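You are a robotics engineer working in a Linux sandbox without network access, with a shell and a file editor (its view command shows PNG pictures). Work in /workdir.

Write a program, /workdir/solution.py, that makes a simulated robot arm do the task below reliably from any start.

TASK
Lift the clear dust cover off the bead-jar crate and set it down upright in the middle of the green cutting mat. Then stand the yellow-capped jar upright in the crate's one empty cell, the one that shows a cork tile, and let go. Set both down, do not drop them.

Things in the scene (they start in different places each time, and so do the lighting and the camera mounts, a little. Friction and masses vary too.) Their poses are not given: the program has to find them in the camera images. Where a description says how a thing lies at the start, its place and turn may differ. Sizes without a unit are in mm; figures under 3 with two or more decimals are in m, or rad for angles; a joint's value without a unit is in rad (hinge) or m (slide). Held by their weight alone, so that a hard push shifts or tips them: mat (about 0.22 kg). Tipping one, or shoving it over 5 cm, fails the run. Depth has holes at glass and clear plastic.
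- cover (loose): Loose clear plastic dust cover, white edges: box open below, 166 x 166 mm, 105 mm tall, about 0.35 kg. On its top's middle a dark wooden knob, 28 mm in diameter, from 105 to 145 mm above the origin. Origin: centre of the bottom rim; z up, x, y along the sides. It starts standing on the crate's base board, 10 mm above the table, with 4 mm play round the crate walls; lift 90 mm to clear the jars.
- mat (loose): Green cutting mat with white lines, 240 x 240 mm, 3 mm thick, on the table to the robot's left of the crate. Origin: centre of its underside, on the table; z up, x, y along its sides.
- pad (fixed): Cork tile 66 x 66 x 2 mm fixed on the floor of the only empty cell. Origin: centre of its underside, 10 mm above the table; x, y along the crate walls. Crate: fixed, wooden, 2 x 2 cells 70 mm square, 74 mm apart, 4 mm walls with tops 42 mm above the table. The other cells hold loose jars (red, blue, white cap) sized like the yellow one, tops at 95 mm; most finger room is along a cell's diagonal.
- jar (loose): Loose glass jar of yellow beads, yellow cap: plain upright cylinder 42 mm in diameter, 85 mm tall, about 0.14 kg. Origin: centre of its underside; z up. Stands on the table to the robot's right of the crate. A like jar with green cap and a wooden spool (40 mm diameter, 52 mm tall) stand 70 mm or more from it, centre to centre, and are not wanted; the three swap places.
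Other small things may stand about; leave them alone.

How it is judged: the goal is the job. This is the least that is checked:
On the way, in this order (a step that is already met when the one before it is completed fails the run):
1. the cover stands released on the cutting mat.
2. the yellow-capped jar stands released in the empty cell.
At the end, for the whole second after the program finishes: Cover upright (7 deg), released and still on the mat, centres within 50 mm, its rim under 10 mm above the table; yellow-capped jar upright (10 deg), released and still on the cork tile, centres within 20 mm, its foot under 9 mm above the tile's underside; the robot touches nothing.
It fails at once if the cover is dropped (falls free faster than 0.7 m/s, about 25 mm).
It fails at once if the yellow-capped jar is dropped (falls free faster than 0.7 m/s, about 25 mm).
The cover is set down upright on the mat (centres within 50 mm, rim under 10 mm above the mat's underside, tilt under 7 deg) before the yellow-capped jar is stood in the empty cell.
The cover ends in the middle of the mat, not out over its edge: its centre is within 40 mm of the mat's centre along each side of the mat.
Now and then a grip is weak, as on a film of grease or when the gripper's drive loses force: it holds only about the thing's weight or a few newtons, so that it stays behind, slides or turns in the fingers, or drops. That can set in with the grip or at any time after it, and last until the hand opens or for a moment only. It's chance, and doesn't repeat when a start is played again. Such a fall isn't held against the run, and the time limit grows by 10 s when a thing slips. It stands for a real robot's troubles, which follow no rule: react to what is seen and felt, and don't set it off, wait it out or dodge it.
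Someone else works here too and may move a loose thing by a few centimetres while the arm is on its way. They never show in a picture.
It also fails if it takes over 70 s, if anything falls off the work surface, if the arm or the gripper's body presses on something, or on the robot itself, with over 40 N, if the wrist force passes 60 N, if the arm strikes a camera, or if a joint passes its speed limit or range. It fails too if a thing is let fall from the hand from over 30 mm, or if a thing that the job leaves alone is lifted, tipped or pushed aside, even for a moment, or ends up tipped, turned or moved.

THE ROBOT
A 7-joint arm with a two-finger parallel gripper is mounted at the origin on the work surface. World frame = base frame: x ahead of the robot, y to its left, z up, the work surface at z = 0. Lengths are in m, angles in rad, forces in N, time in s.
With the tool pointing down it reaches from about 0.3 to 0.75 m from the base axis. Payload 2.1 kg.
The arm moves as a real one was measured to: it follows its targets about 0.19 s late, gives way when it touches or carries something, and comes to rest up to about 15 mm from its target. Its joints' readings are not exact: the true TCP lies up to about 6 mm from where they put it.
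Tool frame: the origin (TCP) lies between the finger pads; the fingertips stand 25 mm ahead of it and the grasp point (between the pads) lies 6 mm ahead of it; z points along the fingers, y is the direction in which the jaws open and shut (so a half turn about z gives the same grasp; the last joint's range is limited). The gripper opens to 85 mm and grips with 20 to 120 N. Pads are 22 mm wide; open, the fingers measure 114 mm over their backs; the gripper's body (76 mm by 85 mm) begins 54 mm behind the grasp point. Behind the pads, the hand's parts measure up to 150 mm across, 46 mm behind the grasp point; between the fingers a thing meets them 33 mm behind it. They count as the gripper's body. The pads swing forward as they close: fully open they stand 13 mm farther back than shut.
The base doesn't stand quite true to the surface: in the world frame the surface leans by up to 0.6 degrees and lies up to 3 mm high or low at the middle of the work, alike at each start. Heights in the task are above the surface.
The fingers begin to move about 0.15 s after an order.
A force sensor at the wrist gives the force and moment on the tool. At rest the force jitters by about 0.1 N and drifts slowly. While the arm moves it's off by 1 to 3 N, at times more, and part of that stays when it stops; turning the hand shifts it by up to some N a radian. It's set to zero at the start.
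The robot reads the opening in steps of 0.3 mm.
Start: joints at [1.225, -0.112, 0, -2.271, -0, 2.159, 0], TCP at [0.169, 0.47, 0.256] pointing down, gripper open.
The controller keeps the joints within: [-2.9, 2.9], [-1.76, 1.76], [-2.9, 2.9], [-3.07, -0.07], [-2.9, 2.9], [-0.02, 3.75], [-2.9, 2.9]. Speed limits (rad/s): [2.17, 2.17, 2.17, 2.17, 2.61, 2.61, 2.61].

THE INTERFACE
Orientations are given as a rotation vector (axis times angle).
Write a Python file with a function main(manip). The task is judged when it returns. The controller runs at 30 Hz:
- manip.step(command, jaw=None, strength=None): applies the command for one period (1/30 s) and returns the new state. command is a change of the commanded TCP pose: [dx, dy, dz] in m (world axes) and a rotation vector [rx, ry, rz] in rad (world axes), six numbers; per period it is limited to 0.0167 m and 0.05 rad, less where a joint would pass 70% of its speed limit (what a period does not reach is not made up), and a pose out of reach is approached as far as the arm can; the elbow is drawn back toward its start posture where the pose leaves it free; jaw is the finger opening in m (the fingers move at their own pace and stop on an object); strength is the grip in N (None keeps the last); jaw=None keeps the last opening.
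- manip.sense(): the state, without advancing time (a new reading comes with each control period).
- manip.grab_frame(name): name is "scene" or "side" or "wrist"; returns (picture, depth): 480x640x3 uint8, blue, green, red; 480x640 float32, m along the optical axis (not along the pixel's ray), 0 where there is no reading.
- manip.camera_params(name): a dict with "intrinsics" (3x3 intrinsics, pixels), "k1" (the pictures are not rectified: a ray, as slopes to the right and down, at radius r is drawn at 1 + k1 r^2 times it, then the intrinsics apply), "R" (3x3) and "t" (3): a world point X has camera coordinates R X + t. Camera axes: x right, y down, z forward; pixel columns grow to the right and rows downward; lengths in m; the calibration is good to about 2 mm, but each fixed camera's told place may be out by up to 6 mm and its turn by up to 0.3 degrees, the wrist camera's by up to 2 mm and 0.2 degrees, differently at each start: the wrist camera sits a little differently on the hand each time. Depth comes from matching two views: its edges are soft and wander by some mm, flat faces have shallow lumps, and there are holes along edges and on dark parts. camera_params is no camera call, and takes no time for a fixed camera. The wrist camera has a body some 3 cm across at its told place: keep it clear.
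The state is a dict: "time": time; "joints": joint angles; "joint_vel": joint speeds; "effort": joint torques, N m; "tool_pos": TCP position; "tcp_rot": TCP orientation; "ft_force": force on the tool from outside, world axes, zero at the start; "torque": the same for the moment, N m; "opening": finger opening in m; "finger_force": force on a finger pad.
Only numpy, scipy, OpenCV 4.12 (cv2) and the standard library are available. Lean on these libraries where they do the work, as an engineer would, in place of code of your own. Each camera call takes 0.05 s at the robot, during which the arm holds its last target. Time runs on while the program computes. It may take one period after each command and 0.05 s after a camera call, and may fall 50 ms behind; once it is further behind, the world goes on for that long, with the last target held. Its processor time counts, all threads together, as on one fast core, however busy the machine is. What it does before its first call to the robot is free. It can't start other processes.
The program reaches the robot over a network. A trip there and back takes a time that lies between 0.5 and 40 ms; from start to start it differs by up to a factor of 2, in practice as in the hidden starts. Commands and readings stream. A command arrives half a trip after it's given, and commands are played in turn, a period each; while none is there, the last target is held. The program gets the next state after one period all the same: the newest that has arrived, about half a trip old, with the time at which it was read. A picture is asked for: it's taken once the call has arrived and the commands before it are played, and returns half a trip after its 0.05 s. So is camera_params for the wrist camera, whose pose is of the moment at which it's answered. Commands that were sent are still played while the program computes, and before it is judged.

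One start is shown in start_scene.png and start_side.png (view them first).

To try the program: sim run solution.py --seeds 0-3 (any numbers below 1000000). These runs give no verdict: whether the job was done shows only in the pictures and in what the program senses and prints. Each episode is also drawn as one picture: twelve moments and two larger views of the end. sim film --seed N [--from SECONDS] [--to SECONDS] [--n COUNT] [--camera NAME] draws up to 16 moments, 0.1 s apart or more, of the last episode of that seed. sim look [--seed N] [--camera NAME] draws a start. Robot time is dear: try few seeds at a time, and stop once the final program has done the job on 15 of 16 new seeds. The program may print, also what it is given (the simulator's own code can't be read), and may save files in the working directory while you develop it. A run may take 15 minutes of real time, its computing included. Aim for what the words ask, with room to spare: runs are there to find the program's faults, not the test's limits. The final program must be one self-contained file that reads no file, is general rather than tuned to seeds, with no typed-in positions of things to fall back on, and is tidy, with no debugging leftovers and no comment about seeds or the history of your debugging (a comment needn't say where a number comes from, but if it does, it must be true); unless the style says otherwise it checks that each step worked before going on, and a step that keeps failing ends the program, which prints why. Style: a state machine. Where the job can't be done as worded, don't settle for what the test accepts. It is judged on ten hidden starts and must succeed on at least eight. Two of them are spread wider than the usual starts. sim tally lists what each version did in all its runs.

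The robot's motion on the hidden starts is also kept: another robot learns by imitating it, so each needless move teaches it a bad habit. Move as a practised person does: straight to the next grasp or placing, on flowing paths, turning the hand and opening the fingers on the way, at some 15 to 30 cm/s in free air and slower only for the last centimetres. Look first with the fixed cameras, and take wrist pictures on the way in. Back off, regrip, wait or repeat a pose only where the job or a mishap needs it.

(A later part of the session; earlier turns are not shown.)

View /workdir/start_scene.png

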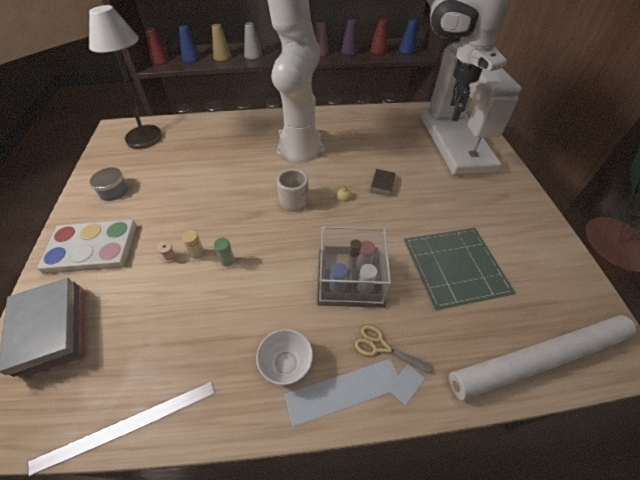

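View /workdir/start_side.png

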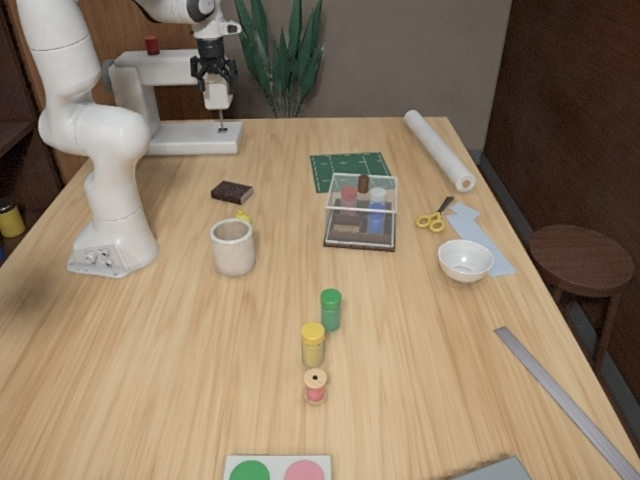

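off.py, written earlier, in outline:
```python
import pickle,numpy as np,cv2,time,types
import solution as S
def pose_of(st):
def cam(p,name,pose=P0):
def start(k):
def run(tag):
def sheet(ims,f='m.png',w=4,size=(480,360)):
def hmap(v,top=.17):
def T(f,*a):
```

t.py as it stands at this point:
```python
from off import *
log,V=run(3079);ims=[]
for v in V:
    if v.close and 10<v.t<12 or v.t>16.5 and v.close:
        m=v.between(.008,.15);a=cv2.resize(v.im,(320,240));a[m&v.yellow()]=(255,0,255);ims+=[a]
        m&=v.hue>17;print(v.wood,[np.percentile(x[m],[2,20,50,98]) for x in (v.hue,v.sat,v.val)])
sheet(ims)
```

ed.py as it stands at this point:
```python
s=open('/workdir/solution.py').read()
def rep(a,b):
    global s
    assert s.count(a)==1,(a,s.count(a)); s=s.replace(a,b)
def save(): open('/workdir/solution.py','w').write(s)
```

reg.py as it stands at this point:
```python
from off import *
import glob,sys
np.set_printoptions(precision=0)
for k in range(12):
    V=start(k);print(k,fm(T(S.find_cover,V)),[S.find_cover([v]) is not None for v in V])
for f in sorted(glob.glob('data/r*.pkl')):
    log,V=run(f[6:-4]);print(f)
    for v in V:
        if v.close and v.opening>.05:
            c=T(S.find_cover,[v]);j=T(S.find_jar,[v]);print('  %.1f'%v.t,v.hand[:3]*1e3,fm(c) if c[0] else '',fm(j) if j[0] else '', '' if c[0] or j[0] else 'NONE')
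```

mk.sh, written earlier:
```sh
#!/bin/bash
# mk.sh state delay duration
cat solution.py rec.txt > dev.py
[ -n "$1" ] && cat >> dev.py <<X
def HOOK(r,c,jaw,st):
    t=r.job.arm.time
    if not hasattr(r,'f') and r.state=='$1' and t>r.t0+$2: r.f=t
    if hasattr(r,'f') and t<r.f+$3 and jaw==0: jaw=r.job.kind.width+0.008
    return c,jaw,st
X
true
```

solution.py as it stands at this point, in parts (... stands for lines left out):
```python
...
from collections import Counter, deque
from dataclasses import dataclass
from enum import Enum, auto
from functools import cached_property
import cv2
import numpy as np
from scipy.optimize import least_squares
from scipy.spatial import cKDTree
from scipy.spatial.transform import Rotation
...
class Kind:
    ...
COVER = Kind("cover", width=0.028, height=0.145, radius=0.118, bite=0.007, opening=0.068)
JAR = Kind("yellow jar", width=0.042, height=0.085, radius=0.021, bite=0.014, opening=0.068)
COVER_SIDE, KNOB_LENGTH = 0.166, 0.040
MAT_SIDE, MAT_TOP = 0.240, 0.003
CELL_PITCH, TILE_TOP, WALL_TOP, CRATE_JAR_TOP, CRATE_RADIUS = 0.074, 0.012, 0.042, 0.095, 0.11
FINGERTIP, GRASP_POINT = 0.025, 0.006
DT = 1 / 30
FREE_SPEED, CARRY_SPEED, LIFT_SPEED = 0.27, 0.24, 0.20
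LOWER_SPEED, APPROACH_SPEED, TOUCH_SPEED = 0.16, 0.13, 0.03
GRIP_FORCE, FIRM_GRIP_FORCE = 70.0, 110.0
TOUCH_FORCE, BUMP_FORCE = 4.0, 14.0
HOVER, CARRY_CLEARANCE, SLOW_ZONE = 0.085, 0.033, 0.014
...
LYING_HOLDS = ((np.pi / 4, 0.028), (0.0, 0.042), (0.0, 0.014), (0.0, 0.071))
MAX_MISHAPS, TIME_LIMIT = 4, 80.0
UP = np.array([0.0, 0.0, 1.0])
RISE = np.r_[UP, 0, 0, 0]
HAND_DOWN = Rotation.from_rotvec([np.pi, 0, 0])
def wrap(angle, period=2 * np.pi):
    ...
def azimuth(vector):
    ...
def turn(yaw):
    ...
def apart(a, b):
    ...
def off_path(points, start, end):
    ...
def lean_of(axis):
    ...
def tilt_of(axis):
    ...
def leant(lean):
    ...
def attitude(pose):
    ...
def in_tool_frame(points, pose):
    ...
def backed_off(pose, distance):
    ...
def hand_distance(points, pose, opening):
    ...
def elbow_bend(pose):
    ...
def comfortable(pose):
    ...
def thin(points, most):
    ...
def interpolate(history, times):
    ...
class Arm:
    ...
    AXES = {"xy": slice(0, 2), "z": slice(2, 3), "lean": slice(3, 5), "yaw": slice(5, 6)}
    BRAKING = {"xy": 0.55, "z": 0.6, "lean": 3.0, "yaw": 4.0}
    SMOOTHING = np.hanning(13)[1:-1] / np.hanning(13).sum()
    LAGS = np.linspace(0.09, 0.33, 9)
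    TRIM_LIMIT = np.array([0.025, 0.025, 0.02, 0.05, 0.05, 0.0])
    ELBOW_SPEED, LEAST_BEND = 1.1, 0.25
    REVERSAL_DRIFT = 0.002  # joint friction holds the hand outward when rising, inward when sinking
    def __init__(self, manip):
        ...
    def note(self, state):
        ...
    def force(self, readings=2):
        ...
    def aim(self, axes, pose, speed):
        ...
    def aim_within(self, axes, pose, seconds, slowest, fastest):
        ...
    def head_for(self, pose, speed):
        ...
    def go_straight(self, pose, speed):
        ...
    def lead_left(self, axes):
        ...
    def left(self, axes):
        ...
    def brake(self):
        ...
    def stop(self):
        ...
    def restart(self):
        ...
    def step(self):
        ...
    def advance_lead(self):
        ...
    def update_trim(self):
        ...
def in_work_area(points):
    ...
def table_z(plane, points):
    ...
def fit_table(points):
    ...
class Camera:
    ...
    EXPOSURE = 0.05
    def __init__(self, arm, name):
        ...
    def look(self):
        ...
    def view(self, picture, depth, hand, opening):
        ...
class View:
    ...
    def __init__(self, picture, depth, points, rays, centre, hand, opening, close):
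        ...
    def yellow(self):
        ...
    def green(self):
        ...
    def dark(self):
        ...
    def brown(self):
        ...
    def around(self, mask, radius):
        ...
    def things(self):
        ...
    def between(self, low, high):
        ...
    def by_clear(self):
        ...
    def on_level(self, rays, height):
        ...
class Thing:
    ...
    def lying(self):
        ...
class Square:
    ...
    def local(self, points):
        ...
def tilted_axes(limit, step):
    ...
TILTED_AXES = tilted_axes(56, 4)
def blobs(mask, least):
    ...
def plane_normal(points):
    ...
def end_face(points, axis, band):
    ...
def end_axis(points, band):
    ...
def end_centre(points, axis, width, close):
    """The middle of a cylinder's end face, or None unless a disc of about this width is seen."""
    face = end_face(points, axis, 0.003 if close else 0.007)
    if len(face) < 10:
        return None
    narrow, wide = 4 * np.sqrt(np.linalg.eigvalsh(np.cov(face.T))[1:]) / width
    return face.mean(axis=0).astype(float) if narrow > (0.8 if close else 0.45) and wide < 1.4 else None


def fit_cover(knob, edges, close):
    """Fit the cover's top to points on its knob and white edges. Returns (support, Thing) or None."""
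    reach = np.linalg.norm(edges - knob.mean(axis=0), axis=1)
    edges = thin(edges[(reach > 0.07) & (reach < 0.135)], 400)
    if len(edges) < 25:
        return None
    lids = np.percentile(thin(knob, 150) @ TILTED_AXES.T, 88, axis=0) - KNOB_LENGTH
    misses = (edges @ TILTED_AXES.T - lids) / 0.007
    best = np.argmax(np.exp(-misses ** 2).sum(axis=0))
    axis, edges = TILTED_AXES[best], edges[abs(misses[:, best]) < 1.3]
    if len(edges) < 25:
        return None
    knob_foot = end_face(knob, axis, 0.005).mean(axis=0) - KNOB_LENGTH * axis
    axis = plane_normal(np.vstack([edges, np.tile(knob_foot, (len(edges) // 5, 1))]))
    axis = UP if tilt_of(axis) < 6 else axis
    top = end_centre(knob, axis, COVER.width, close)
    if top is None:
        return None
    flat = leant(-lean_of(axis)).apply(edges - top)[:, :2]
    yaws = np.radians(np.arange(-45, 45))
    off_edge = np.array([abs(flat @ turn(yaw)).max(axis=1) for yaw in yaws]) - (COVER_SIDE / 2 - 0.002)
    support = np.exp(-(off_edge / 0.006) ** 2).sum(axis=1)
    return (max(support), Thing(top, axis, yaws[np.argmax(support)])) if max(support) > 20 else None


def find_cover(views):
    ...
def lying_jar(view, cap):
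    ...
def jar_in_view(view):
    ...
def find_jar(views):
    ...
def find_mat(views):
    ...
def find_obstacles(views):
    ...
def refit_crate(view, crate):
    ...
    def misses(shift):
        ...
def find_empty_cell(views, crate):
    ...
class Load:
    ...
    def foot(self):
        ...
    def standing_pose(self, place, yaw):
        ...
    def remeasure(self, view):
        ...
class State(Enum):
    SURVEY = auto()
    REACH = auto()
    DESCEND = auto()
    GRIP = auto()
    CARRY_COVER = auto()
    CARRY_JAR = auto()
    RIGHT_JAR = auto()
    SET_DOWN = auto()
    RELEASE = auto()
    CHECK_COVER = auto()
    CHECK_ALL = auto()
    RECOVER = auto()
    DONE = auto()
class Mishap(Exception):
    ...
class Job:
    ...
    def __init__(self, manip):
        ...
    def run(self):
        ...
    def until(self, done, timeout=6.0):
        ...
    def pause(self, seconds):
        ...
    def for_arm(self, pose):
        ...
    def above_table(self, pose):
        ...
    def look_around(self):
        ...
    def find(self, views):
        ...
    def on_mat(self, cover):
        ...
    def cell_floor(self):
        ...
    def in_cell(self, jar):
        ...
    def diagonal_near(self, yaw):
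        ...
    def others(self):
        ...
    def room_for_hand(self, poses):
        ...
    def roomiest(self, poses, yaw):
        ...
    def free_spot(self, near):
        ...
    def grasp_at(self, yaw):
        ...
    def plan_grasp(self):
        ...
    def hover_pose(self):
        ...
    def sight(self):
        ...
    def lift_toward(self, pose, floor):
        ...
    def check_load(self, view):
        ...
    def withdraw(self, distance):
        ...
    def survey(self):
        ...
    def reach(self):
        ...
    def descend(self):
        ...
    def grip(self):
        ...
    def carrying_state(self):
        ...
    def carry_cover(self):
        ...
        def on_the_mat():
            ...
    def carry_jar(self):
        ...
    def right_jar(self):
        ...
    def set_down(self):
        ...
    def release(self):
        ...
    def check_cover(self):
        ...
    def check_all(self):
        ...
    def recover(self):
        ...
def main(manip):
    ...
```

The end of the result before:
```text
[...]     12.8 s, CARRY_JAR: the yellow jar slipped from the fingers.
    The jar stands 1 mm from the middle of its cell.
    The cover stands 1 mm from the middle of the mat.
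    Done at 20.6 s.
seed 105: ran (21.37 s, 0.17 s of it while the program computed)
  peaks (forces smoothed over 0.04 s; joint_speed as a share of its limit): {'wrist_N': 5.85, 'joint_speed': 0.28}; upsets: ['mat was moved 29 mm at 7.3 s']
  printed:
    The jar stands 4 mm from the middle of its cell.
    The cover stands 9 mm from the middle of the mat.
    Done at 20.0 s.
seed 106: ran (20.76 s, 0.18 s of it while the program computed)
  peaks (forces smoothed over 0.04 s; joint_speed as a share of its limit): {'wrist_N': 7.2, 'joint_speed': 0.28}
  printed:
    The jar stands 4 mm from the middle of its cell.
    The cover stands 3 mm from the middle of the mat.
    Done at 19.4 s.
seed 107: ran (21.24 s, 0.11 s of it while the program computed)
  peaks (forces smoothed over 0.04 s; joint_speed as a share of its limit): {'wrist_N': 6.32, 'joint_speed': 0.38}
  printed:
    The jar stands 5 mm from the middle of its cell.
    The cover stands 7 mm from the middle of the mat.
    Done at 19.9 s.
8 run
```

```bash
cd /workdir; sim film --seed 104 --from 11.6 --to 13.8 --n 12 --camera wrist; sim tally | tail -4; cat > t.py <<'E'
from off import *
import glob
np.set_printoptions(precision=0)
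for f in sorted(glob.glob('data/r*.pkl')):
    log,V=run(f[6:-4]);F=[v for v in V if not v.close]
    for p in (F[-4:-2],F[-2:]): print(f,[v.name for v in p],fm(T(S.find_cover,p)),[fm(T(S.find_cover,[v])) for v in p])
E
python3 t.py; ls pics | grep '_101\|_100'
```

View /workdir/pics/part_4_104.png

```text
picture: /workdir/pics/part_4_104.png
version 12, dev.py: 1 runs, on seeds 6; peak wrist force 7 N, highest fall 0 mm, largest shift of a thing to be left alone 0 mm
version 13, dev.py: 1 runs, on seeds 10; peak wrist force 6 N, highest fall 0 mm, largest shift of a thing to be left alone 0 mm
version 14, dev.py: 1 runs, on seeds 11; peak wrist force 5 N, highest fall 33 mm, largest shift of a thing to be left alone 1 mm
version 15, solution.py as it stands: 8 runs, on seeds 100-107; peak wrist force 8 N, highest fall 0 mm, largest shift of a thing to be left alone 0 mm
data/r132.pkl ['side', 'scene'] [519. 445. 146.] ax[0. 0. 1.] y-4 76ms ['[466. 140.  92.] ax[-1. -0.  1.] y-14 40ms', '[519. 445. 146.] ax[0. 0. 1.] y-4 63ms']
data/r132.pkl ['side', 'scene'] [519. 445. 146.] ax[0. 0. 1.] y-4 116ms ['[467. 137.  93.] ax[-1. -0.  1.] y28 34ms', '[519. 445. 146.] ax[0. 0. 1.] y-4 63ms']
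data/r2129.pkl ['side', 'scene'] [454. 304. 145.] ax[0. 0. 1.] y6 86ms ['[449. 297. 143.] ax[0. 0. 1.] y1 31ms', '[455. 307. 145.] ax[0. 0. 1.] y5 40ms']
data/r2129.pkl ['side', 'scene'] [455. 305. 144.] ax[0. 0. 1.] y6 90ms ['[449. 293. 141.] ax[0. 0. 1.] y-2 70ms', '[456. 307. 145.] ax[0. 0. 1.] y5 85ms']
data/r26.pkl ['side', 'scene'] [491. 404. 146.] ax[0. 0. 1.] y-2 68ms ['None 34ms', '[491. 404. 146.] ax[0. 0. 1.] y-2 85ms']
data/r26.pkl ['side', 'scene'] [492. 403. 146.] ax[0. 0. 1.] y-2 122ms ['[388.  10.  93.] ax[-0. -0.  1.] y-32 38ms', '[492. 403. 146.] ax[0. 0. 1.] y-2 62ms']
data/r2683.pkl ['side', 'scene'] [585. 308. 147.] ax[0. 0. 1.] y-5 57ms ['[583. 303. 141.] ax[0. 0. 1.] y-16 44ms', '[585. 309. 147.] ax[0. 0. 1.] y-5 34ms']
data/r2683.pkl ['side', 'scene'] [585. 308. 147.] ax[0. 0. 1.] y-5 94ms ['[582. 305. 142.] ax[0. 0. 1.] y-12 45ms', '[586. 309. 147.] ax[0. 0. 1.] y-5 42ms']
data/r3079.pkl ['scene', 'side'] [425. 296. 146.] ax[0. 0. 1.] y-6 79ms ['[425. 296. 146.] ax[0. 0. 1.] y-7 45ms', 'None 33ms']
data/r3079.pkl ['scene', 'side'] [425. 297. 147.] ax[0. 0. 1.] y-7 107ms ['[425. 297. 147.] ax[0. 0. 1.] y-7 62ms', 'None 29ms']
data/r4060.pkl ['side', 'scene'] [521. 264. 147.] ax[0. 0. 1.] y2 90ms ['[ 557. -128.   93.] ax[-0. -0.  1.] y-37 46ms', '[521. 264. 147.] ax[0. 0. 1.] y2 96ms']
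data/r4060.pkl ['side', 'scene'] [522. 264. 147.] ax[0. 0. 1.] y2 128ms ['[ 559. -127.   92.] ax[-0. -0.  1.] y-37 45ms', '[522. 264. 147.] ax[0. 0. 1.] y2 96ms']
data/r5179.pkl ['side', 'scene'] [583. 300. 147.] ax[0. 0. 1.] y-5 101ms ['[656.  38.  95.] ax[ 0. -0.  1.] y35 39ms', '[583. 300. 147.] ax[0. 0. 1.] y-4 96ms']
data/r5179.pkl ['side', 'scene'] [583. 300. 147.] ax[0. 0. 1.] y-5 150ms ['None 34ms', '[583. 300. 147.] ax[0. 0. 1.] y-5 95ms']
data/r6209.pkl ['side', 'scene'] [482. 239. 148.] ax[0. 0. 1.] y7 62ms ['None 26ms', '[482. 239. 148.] ax[0. 0. 1.] y6 53ms']
data/r6209.pkl ['side', 'scene'] [482. 239. 147.] ax[0. 0. 1.] y6 132ms ['None 32ms', '[482. 239. 147.] ax[0. 0. 1.] y6 76ms']
data/r6774.pkl ['side', 'scene'] [441. 267. 148.] ax[0. 0. 1.] y-1 85ms ['[442. 266. 143.] ax[0. 0. 1.] y-7 55ms', '[441. 268. 149.] ax[0. 0. 1.] y-1 64ms']
data/r6774.pkl ['side', 'scene'] [441. 267. 147.] ax[0. 0. 1.] y-1 111ms ['[452.  -2.  92.] ax[ 0. -0.  1.] y-44 48ms', '[441. 267. 148.] ax[0. 0. 1.] y-1 77ms']
data/r7446.pkl ['side', 'scene'] [456. 225. 147.] ax[0. 0. 1.] y-5 66ms ['[419. -92.  93.] ax[-0. -0.  1.] y17 22ms', '[456. 225. 147.] ax[0. 0. 1.] y-5 62ms']
data/r7446.pkl ['side', 'scene'] [456. 226. 147.] ax[0. 0. 1.] y-5 140ms ['[419. -93.  93.] ax[-0. -0.  1.] y18 41ms', '[456. 226. 147.] ax[0. 0. 1.] y-5 71ms']
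data/r7577.pkl ['side', 'scene'] [619. 327. 147.] ax[0. 0. 1.] y-3 67ms ['None 38ms', '[619. 327. 147.] ax[0. 0. 1.] y-3 65ms']
data/r7577.pkl ['side', 'scene'] [619. 327. 147.] ax[0. 0. 1.] y-3 113ms ['[540.  37.  88.] ax[ 0. -0.  1.] y-28 38ms', '[619. 327. 147.] ax[0. 0. 1.] y-3 64ms']
data/r8220.pkl ['side', 'scene'] [449. 374. 145.] ax[0. 0. 1.] y4 81ms ['[443.  66.  92.] ax[ 0. -0.  1.] y34 42ms', '[450. 376. 146.] ax[0. 0. 1.] y5 87ms']
data/r8220.pkl ['side', 'scene'] [450. 373. 146.] ax[0. 0. 1.] y4 125ms ['[442.  66.  90.] ax[ 0. -0.  1.] y32 42ms', '[450. 375. 146.] ax[0. 0. 1.] y5 80ms']
film_36_100.png
film_36_101.png
```

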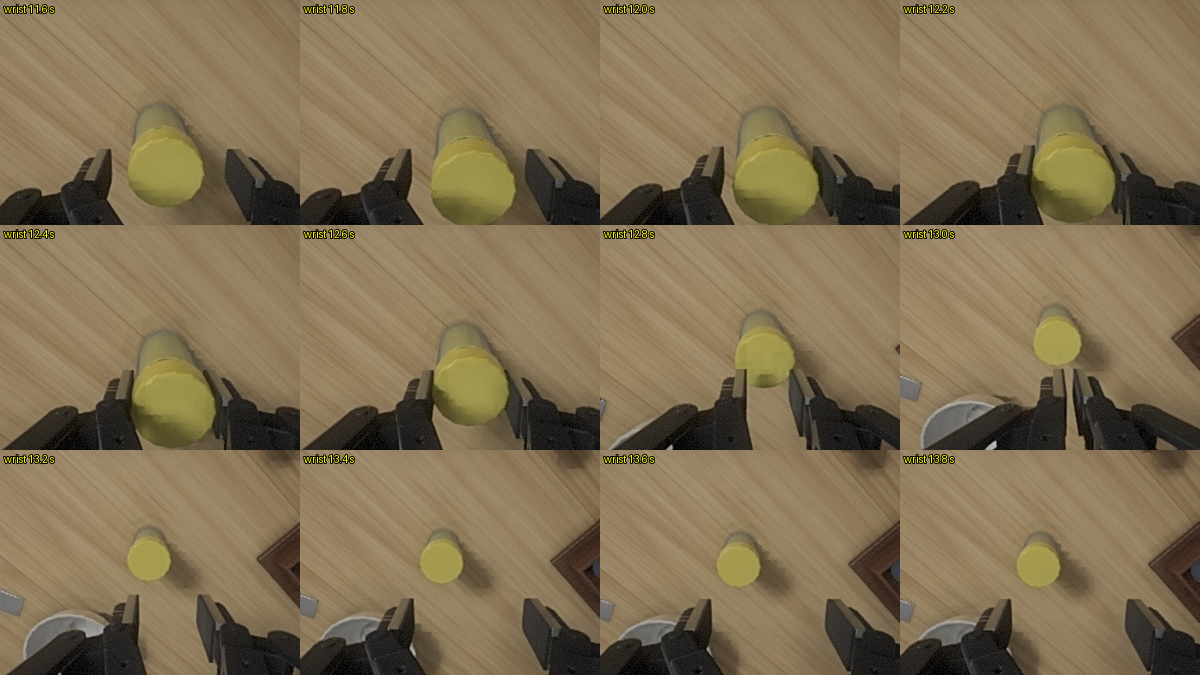

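```bash
cd /workdir; python3 - <<'E'
from ed import *
rep('''    if top is None:
        return None
    flat =''','''    if top is None or top[2] - COVER.height * axis[2] - COVER_SIDE / 2 * np.hypot(*axis[:2]) < -0.015:
        return None  # no knob, or the rim would be below the table
    flat =''')
save()
E
./mk.sh; sim run dev.py --seeds 100 | grep 'tag\|END\|The \|upset'; cat > t.py <<'E'
from off import *
import glob,os
np.set_printoptions(precision=2)
ec=S.end_centre
def e2(points,axis,width,close):
    face=S.end_face(points,axis,.003 if close else .007)
    if face.mean(0)[2]>.12: print('     n',len(points),len(face),axis,4*np.sqrt(np.linalg.eigvalsh(np.cov(face.T))[1:])/width)
    return ec(points,axis,width,close)
S.end_centre=e2
for f in sorted(glob.glob('data/r*.pkl'),key=os.path.getmtime)[-6:]:
    log,V=run(f[6:-4]);F=[v for v in V if not v.close]
    for p in (F[-4:-2],F[-2:]): print(f,fm(T(S.find_cover,p)))
for k in range(12): S.find_cover(start(k))
v=F[-1];a=v.im.copy();a[v.between(.07,.24)&v.brown()]=(255,0,255)
sheet([x[130:310,330:570] for x in (v.im,a,hmap(v))],w=3,size=(640,480))
E
python3 t.py
```

View /workdir/m.png

```text
    The jar stands 2 mm from the middle of its cell.
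    The cover is hidden from the cameras now; it was last seen standing on the mat.
    END cover None jar [ 0. -2. 84.]
    tag 4906
     n 295 109 [0. 0. 1.] [1.03 1.33]
data/r2129.pkl [453.62 304.28 144.71] ax[0. 0. 1.] y6 72ms
     n 282 99 [0. 0. 1.] [1.03 1.32]
data/r2129.pkl [454.55 304.53 144.45] ax[0. 0. 1.] y6 83ms
     n 285 93 [0. 0. 1.] [0.93 1.17]
data/r8220.pkl [448.84 373.81 144.92] ax[0. 0. 1.] y4 73ms
     n 274 89 [0. 0. 1.] [0.98 1.15]
data/r8220.pkl [449.68 373.35 145.57] ax[0. 0. 1.] y4 75ms
     n 304 99 [0. 0. 1.] [0.94 0.98]
data/r6774.pkl [440.79 266.72 147.68] ax[0. 0. 1.] y-1 75ms
     n 300 105 [0. 0. 1.] [0.95 1.05]
data/r6774.pkl [440.56 266.51 146.89] ax[0. 0. 1.] y-1 153ms
     n 301 100 [0. 0. 1.] [0.94 0.95]
data/r2683.pkl [585.09 308.11 146.79] ax[0. 0. 1.] y-5 68ms
     n 309 107 [0. 0. 1.] [0.94 1.01]
data/r2683.pkl [585.3  308.28 146.91] ax[0. 0. 1.] y-5 118ms
     n 169 81 [0. 0. 1.] [1.  1.1]
data/r7446.pkl [456.3  224.9  147.48] ax[0. 0. 1.] y-5 62ms
     n 169 81 [0. 0. 1.] [1.03 1.08]
data/r7446.pkl [456.27 225.56 146.94] ax[0. 0. 1.] y-5 69ms
     n 298 102 [0. 0. 1.] [0.96 1.46]
data/r4906.pkl None 59ms
     n 301 108 [0. 0. 1.] [1.02 1.48]
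data/r4906.pkl None 108ms
     n 379 143 [0. 0. 1.] [1.02 1.09]
     n 411 194 [0. 0. 1.] [1.06 1.1 ]
     n 476 198 [0. 0. 1.] [1.02 1.1 ]
     n 452 195 [0. 0. 1.] [0.97 1.06]
     n 349 138 [0. 0. 1.] [0.99 1.08]
     n 334 140 [0. 0. 1.] [0.98 1.08]
     n 405 174 [0. 0. 1.] [0.92 1.07]
     n 418 180 [0. 0. 1.] [0.95 1.06]
     n 426 182 [0. 0. 1.] [1.01 1.3 ]
     n 445 198 [0. 0. 1.] [0.99 1.1 ]
     n 335 124 [0. 0. 1.] [0.99 1.13]
     n 424 179 [0. 0. 1.] [1.   1.06]
```

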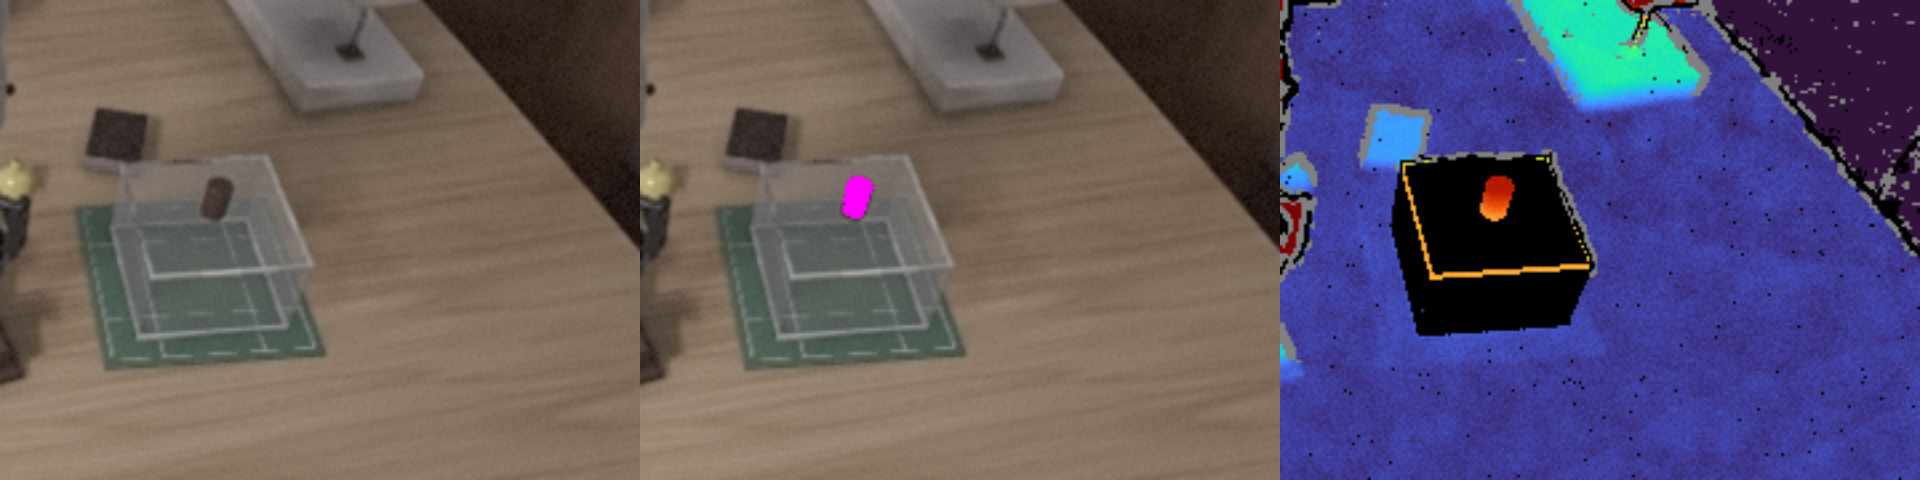

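```bash
cd /workdir; python3 - <<'E'
from ed import *
rep('''    return face.mean(axis=0).astype(float) if narrow > (0.8 if close else 0.45) and wide < 1.4 else None
''','''    least, most = (0.8, 1.4) if close else (0.45, 2.2)  # the fixed cameras disagree, which smears the disc
    return face.mean(axis=0).astype(float) if narrow > least and wide < most else None
''')
save()
E
python3 t.py | grep 4906; python3 reg.py > reg3.txt; diff <(sed 's/[0-9]*ms//g' reg2.txt) <(sed 's/[0-9]*ms//g' reg3.txt) | head -20; sim run solution.py --seeds 200-215 | grep -v 'drawn\|printed'
```

```text
data/r4906.pkl [453.71 293.24 146.39] ax[0. 0. 1.] y-4 64ms
data/r4906.pkl [453.16 292.72 146.14] ax[0. 0. 1.] y-4 127ms
78a79,88
> data/r4906.pkl
>   2.6 [453.  -8. 231.] [479. -29. 155.] ax[0. 0. 1.] y9   
>   3.2 [482. -29. 208.] [479. -27. 154.] ax[0. 0. 1.] y9   
>   3.7 [482. -28. 157.] [479. -27. 154.] ax[0. 0. 1.] y9   
>   8.5 [459. 297. 150.] [454. 296. 147.] ax[0. 0. 1.] y-5   
>   11.3 [ 494. -351.  165.]  [ 504. -382.   85.] ax[0. 0. 1.] y0  
>   11.9 [ 503. -379.  136.]  [ 504. -383.   85.] ax[0. 0. 1.] y0  
>   12.4 [ 504. -383.   79.]  [ 505. -382.   85.] ax[0. 0. 1.] y0  
>   18.3 [514.  11. 159.]  [510.  13.  96.] ax[0. 0. 1.] y0  
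>   18.7 [512.  13. 166.]  [510.  12.  96.] ax[0. 0. 1.] y0  
seed 200: ran (20.18 s, 0.19 s of it while the program computed)
  peaks (forces smoothed over 0.04 s; joint_speed as a share of its limit): {'wrist_N': 6.97, 'joint_speed': 0.3}
    The jar stands 4 mm from the middle of its cell.
    The cover stands 5 mm from the middle of the mat.
    Done at 18.8 s.
seed 201: ran (19.6 s, 0.06 s of it while the program computed)
  peaks (forces smoothed over 0.04 s; joint_speed as a share of its limit): {'wrist_N': 4.74, 'joint_speed': 0.33}
    The jar stands 4 mm from the middle of its cell.
    The cover stands 5 mm from the middle of the mat.
    Done at 18.2 s.
seed 202: ran (18.98 s, 0.18 s of it while the program computed)
  peaks (forces smoothed over 0.04 s; joint_speed as a share of its limit): {'wrist_N': 7.02, 'joint_speed': 0.35}
    The jar stands 2 mm from the middle of its cell.
    The cover stands 4 mm from the middle of the mat.
    Done at 17.6 s.
seed 203: ran (19.6 s, 0.11 s of it while the program computed)
  peaks (forces smoothed over 0.04 s; joint_speed as a share of its limit): {'wrist_N': 7.07, 'joint_speed': 0.3}; upsets: ['mat was moved 23 mm at 7.0 s']
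    The jar stands 4 mm from the middle of its cell.
    The cover stands 7 mm from the middle of the mat.
    Done at 18.2 s.
seed 204: ran (19.57 s, 0.17 s of it while the program computed)
  peaks (forces smoothed over 0.04 s; joint_speed as a share of its limit): {'wrist_N': 6.59, 'joint_speed': 0.25}
    The jar stands 5 mm from the middle of its cell.
    The cover stands 3 mm from the middle of the mat.
    Done at 18.2 s.
seed 205: ran (20.16 s, 0.12 s of it while the program computed)
  peaks (forces smoothed over 0.04 s; joint_speed as a share of its limit): {'wrist_N': 6.09, 'joint_speed': 0.33}; upsets: ['mat was moved 21 mm at 7.1 s']
    The jar stands 4 mm from the middle of its cell.
    The cover stands 7 mm from the middle of the mat.
    Done at 18.8 s.
seed 206: ran (20.52 s, 0.05 s of it while the program computed)
  peaks (forces smoothed over 0.04 s; joint_speed as a share of its limit): {'wrist_N': 5.52, 'joint_speed': 0.31}; upsets: ['mat was moved 22 mm at 7.2 s']
    The jar stands 5 mm from the middle of its cell.
    The cover stands 3 mm from the middle of the mat.
    Done at 19.2 s.
seed 207: ran (21.36 s, 0.18 s of it while the program computed)
  peaks (forces smoothed over 0.04 s; joint_speed as a share of its limit): {'wrist_N': 6.72, 'joint_speed': 0.44}; upsets: ['mat was moved 16 mm at 5.8 s']
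    6.5 s: the cover has slid 5 mm in the fingers.
    The jar stands 4 mm from the middle of its cell.
    The cover stands 2 mm from the middle of the mat.
    Done at 20.0 s.
seed 208: ran (19.61 s, 0.05 s of it while the program computed)
  peaks (forces smoothed over 0.04 s; joint_speed as a share of its limit): {'wrist_N': 6.48, 'joint_speed': 0.29}
    15.1 s: the yellow jar has slid 6 mm in the fingers.
    The jar stands 2 mm from the middle of its cell.
    The cover stands 7 mm from the middle of the mat.
    Done at 18.2 s.
seed 209: ran (20.11 s, 0.12 s of it while the program computed)
  peaks (forces smoothed over 0.04 s; joint_speed as a share of its limit): {'wrist_N': 7.2, 'joint_speed': 0.33}
    The jar stands 2 mm from the middle of its cell.
    The cover stands 2 mm from the middle of the mat.
    Done at 18.7 s.
seed 210: ran (19.82 s, 0.07 s of it while the program computed)
  peaks (forces smoothed over 0.04 s; joint_speed as a share of its limit): {'wrist_N': 6.07, 'joint_speed': 0.41}; upsets: ['mat was moved 23 mm at 7.0 s']
    The jar stands 3 mm from the middle of its cell.
    The cover stands 9 mm from the middle of the mat.
    Done at 18.4 s.
seed 211: ran (19.0 s, 0.07 s of it while the program computed)
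  peaks (forces smoothed over 0.04 s; joint_speed as a share of its limit): {'wrist_N': 8.03, 'joint_speed': 0.34}; upsets: ['mat was moved 22 mm at 6.2 s']
    The jar stands 2 mm from the middle of its cell.
    The cover stands 3 mm from the middle of the mat.
    Done at 17.6 s.
seed 212: ran (19.91 s, 0.12 s of it while the program computed)
  peaks (forces smoothed over 0.04 s; joint_speed as a share of its limit): {'wrist_N': 6.24, 'joint_speed': 0.24}
    The jar stands 6 mm from the middle of its cell.
    The cover stands 2 mm from the middle of the mat.
    Done at 18.5 s.
seed 213: ran (19.68 s, 0.12 s of it while the program computed)
  peaks (forces smoothed over 0.04 s; joint_speed as a share of its limit): {'wrist_N': 7.41, 'joint_speed': 0.29}
    The jar stands 3 mm from the middle of its cell.
    The cover stands 9 mm from the middle of the mat.
    Done at 18.3 s.
seed 214: ran (20.58 s, 0.14 s of it while the program computed)
  peaks (forces smoothed over 0.04 s; joint_speed as a share of its limit): {'wrist_N': 6.2, 'joint_speed': 0.24}; upsets: ['mat was moved 24 mm at 6.4 s']
    The jar stands 5 mm from the middle of its cell.
    The cover stands 5 mm from the middle of the mat.
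    Done at 19.2 s.
seed 215: ran (19.86 s, 0.17 s of it while the program computed)
  peaks (forces smoothed over 0.04 s; joint_speed as a share of its limit): {'wrist_N': 7.31, 'joint_speed': 0.35}; upsets: ['mat was moved 25 mm at 6.3 s']
    The jar stands 2 mm from the middle of its cell.
    The cover stands 9 mm from the middle of the mat.
    Done at 18.5 s.
16 run
```

```bash
cd /workdir; python3 - <<'E'
import cv2,glob,numpy as np
ims=[]
for s in range(200,216):
    a=cv2.imread(sorted(glob.glob(f'pics/film_*_{s}.png'))[-1])
    t=np.hstack([cv2.resize(a[675:,:600],(280,210)),cv2.resize(a[760:1000,760:1000],(210,210))]);cv2.putText(t,str(s),(5,200),0,.6,(0,0,0),2);ims.append(t)
cv2.imwrite('m.png',np.vstack([np.hstack(ims[i:i+4]) for i in range(0,16,4)]))
E
sim tally; sed -n 1,56p solution.py; grep -n -i 'seed\|debug\|open(' solution.py; mkdir -p dev && mv an*.py cap.py probe.p* geo.py view.py t.py tr.py show.py off.py reg* ed.py mk.sh rec.txt v1.py dev.py m_*.png data dev/; ls
```

View /workdir/m.png

```text
versions 1-5: 17 runs
version 6, dev.py: 1 runs, on seeds 4; peak wrist force 7 N, highest fall 67 mm, largest shift of a thing to be left alone 40 mm
version 7, dev.py: 2 runs, on seeds 5-6; peak wrist force 6 N, highest fall 102 mm, largest shift of a thing to be left alone 0 mm
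version 8, dev.py: 2 runs, on seeds 5-6; peak wrist force 8 N, highest fall 92 mm, largest shift of a thing to be left alone 25 mm
version 9, dev.py: 1 runs, on seeds 7; peak wrist force 6 N, highest fall 0 mm, largest shift of a thing to be left alone 0 mm
version 10, dev.py: 1 runs, on seeds 8; peak wrist force 7 N, highest fall 38 mm, largest shift of a thing to be left alone 2 mm
version 11, dev.py: 1 runs, on seeds 9; peak wrist force 8 N, highest fall 0 mm, largest shift of a thing to be left alone 0 mm
version 12, dev.py: 1 runs, on seeds 6; peak wrist force 7 N, highest fall 0 mm, largest shift of a thing to be left alone 0 mm
version 13, dev.py: 1 runs, on seeds 10; peak wrist force 6 N, highest fall 0 mm, largest shift of a thing to be left alone 0 mm
version 14, dev.py: 1 runs, on seeds 11; peak wrist force 5 N, highest fall 33 mm, largest shift of a thing to be left alone 1 mm
version 15, solution.py: 8 runs, on seeds 100-107; peak wrist force 8 N, highest fall 0 mm, largest shift of a thing to be left alone 0 mm
version 16, dev.py: 1 runs, on seeds 100; peak wrist force 7 N, highest fall 0 mm, largest shift of a thing to be left alone 0 mm
version 17, solution.py as it stands: 16 runs, on seeds 200-215; peak wrist force 8 N, highest fall 0 mm, largest shift of a thing to be left alone 0 mm
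"""Set the dust cover on the cutting mat, then stand the yellow-capped jar in the crate's empty cell.

The fixed cameras find the things, the wrist camera corrects the aim on the way in, and the wrist
force tells when a thing has been set down. Job is the state machine; the rest serves it.

Seen points are (x, y, height above the table). A hand pose is (x, y, z, lean x, lean y, yaw): the
hand points down, is turned by yaw and is then leant by the rotation vector (lean x, lean y, 0).
"""
from collections import Counter, deque
from dataclasses import dataclass
from enum import Enum, auto
from functools import cached_property

import cv2
import numpy as np
from scipy.optimize import least_squares
from scipy.spatial import cKDTree
from scipy.spatial.transform import Rotation

cv2.setNumThreads(1)


@dataclass(frozen=True)
class Kind:
    """A thing to be moved, gripped by a round part at its top."""
    name: str
    width: float    # of the round part
    height: float   # of its top above the thing's foot
    radius: float   # of the whole thing's outline
    bite: float     # how far below the top the TCP goes
    opening: float  # of the fingers, coming and going


COVER = Kind("cover", width=0.028, height=0.145, radius=0.118, bite=0.007, opening=0.068)
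JAR = Kind("yellow jar", width=0.042, height=0.085, radius=0.021, bite=0.014, opening=0.068)
COVER_SIDE, KNOB_LENGTH = 0.166, 0.040
MAT_SIDE, MAT_TOP = 0.240, 0.003
CELL_PITCH, TILE_TOP, WALL_TOP, CRATE_JAR_TOP, CRATE_RADIUS = 0.074, 0.012, 0.042, 0.095, 0.11
FINGERTIP, GRASP_POINT = 0.025, 0.006

DT = 1 / 30
FREE_SPEED, CARRY_SPEED, LIFT_SPEED = 0.27, 0.24, 0.20
LOWER_SPEED, APPROACH_SPEED, TOUCH_SPEED = 0.16, 0.13, 0.03
GRIP_FORCE, FIRM_GRIP_FORCE = 70.0, 110.0
TOUCH_FORCE, BUMP_FORCE = 4.0, 14.0
HOVER, CARRY_CLEARANCE, SLOW_ZONE = 0.085, 0.033, 0.014
# Ways to take a lying jar, best first: the hand's lean toward the cap, and the pads' distance from the top.
# A hand that takes it leaning half way over can stand it up by leaning the other way.
LYING_HOLDS = ((np.pi / 4, 0.028), (0.0, 0.042), (0.0, 0.014), (0.0, 0.071))
MAX_MISHAPS, TIME_LIMIT = 4, 80.0

UP = np.array([0.0, 0.0, 1.0])
RISE = np.r_[UP, 0, 0, 0]
HAND_DOWN = Rotation.from_rotvec([np.pi, 0, 0])


dev
m.png
pics
solution.py
start_scene.png
start_side.png
```

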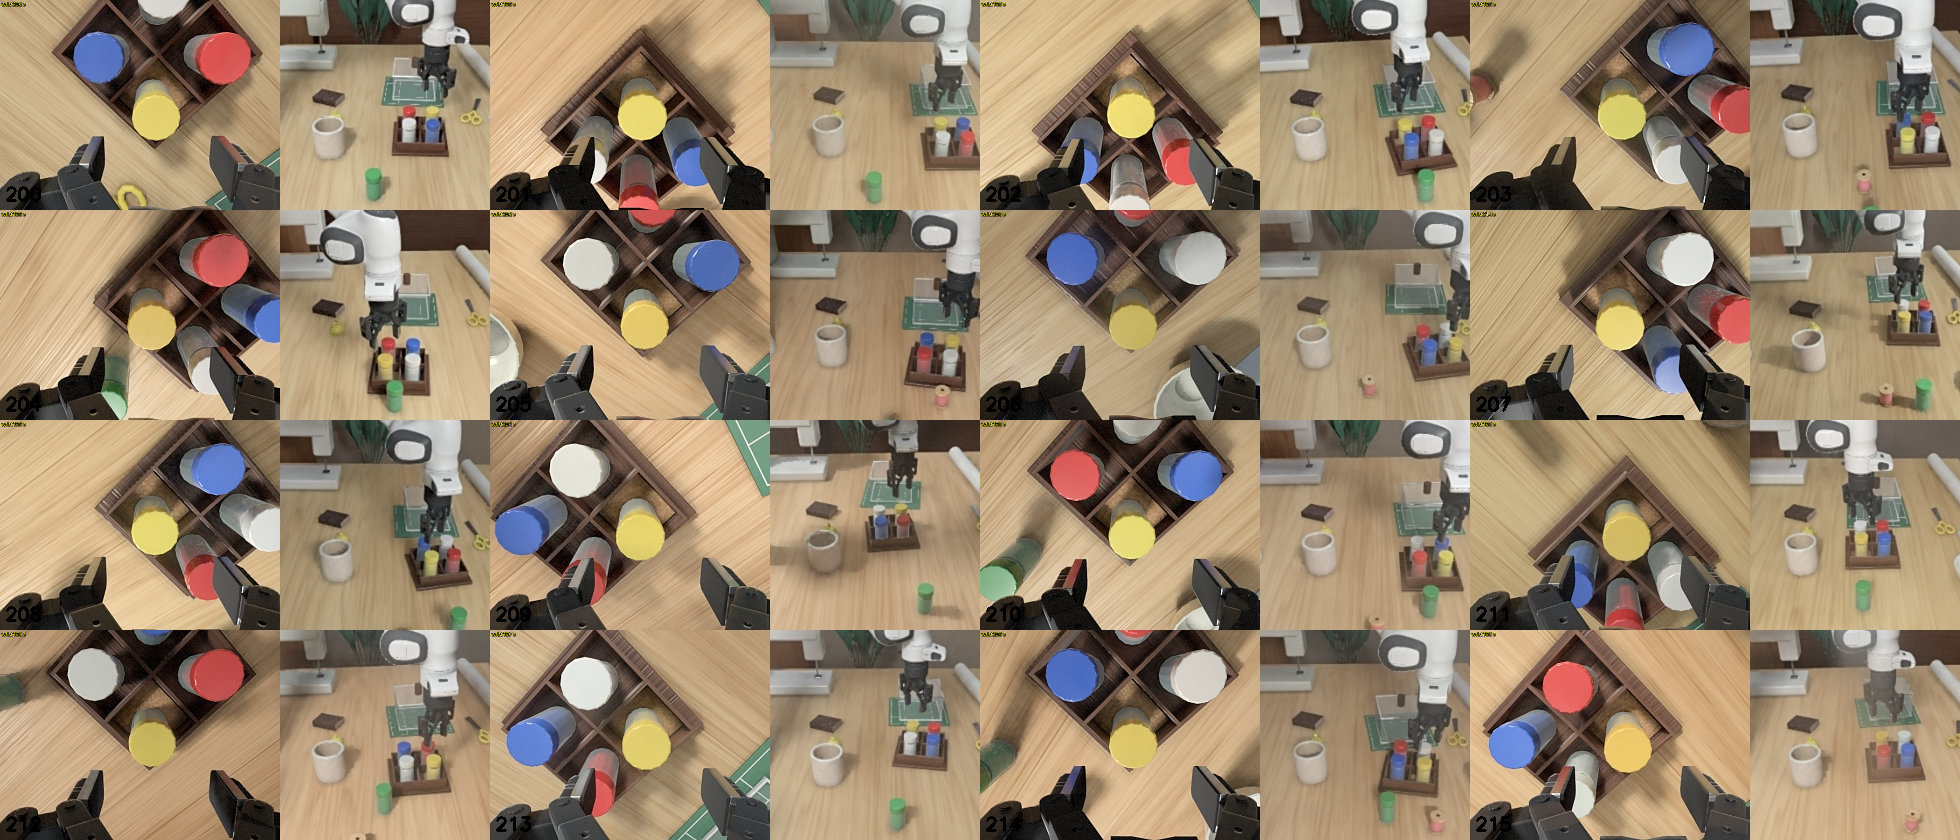

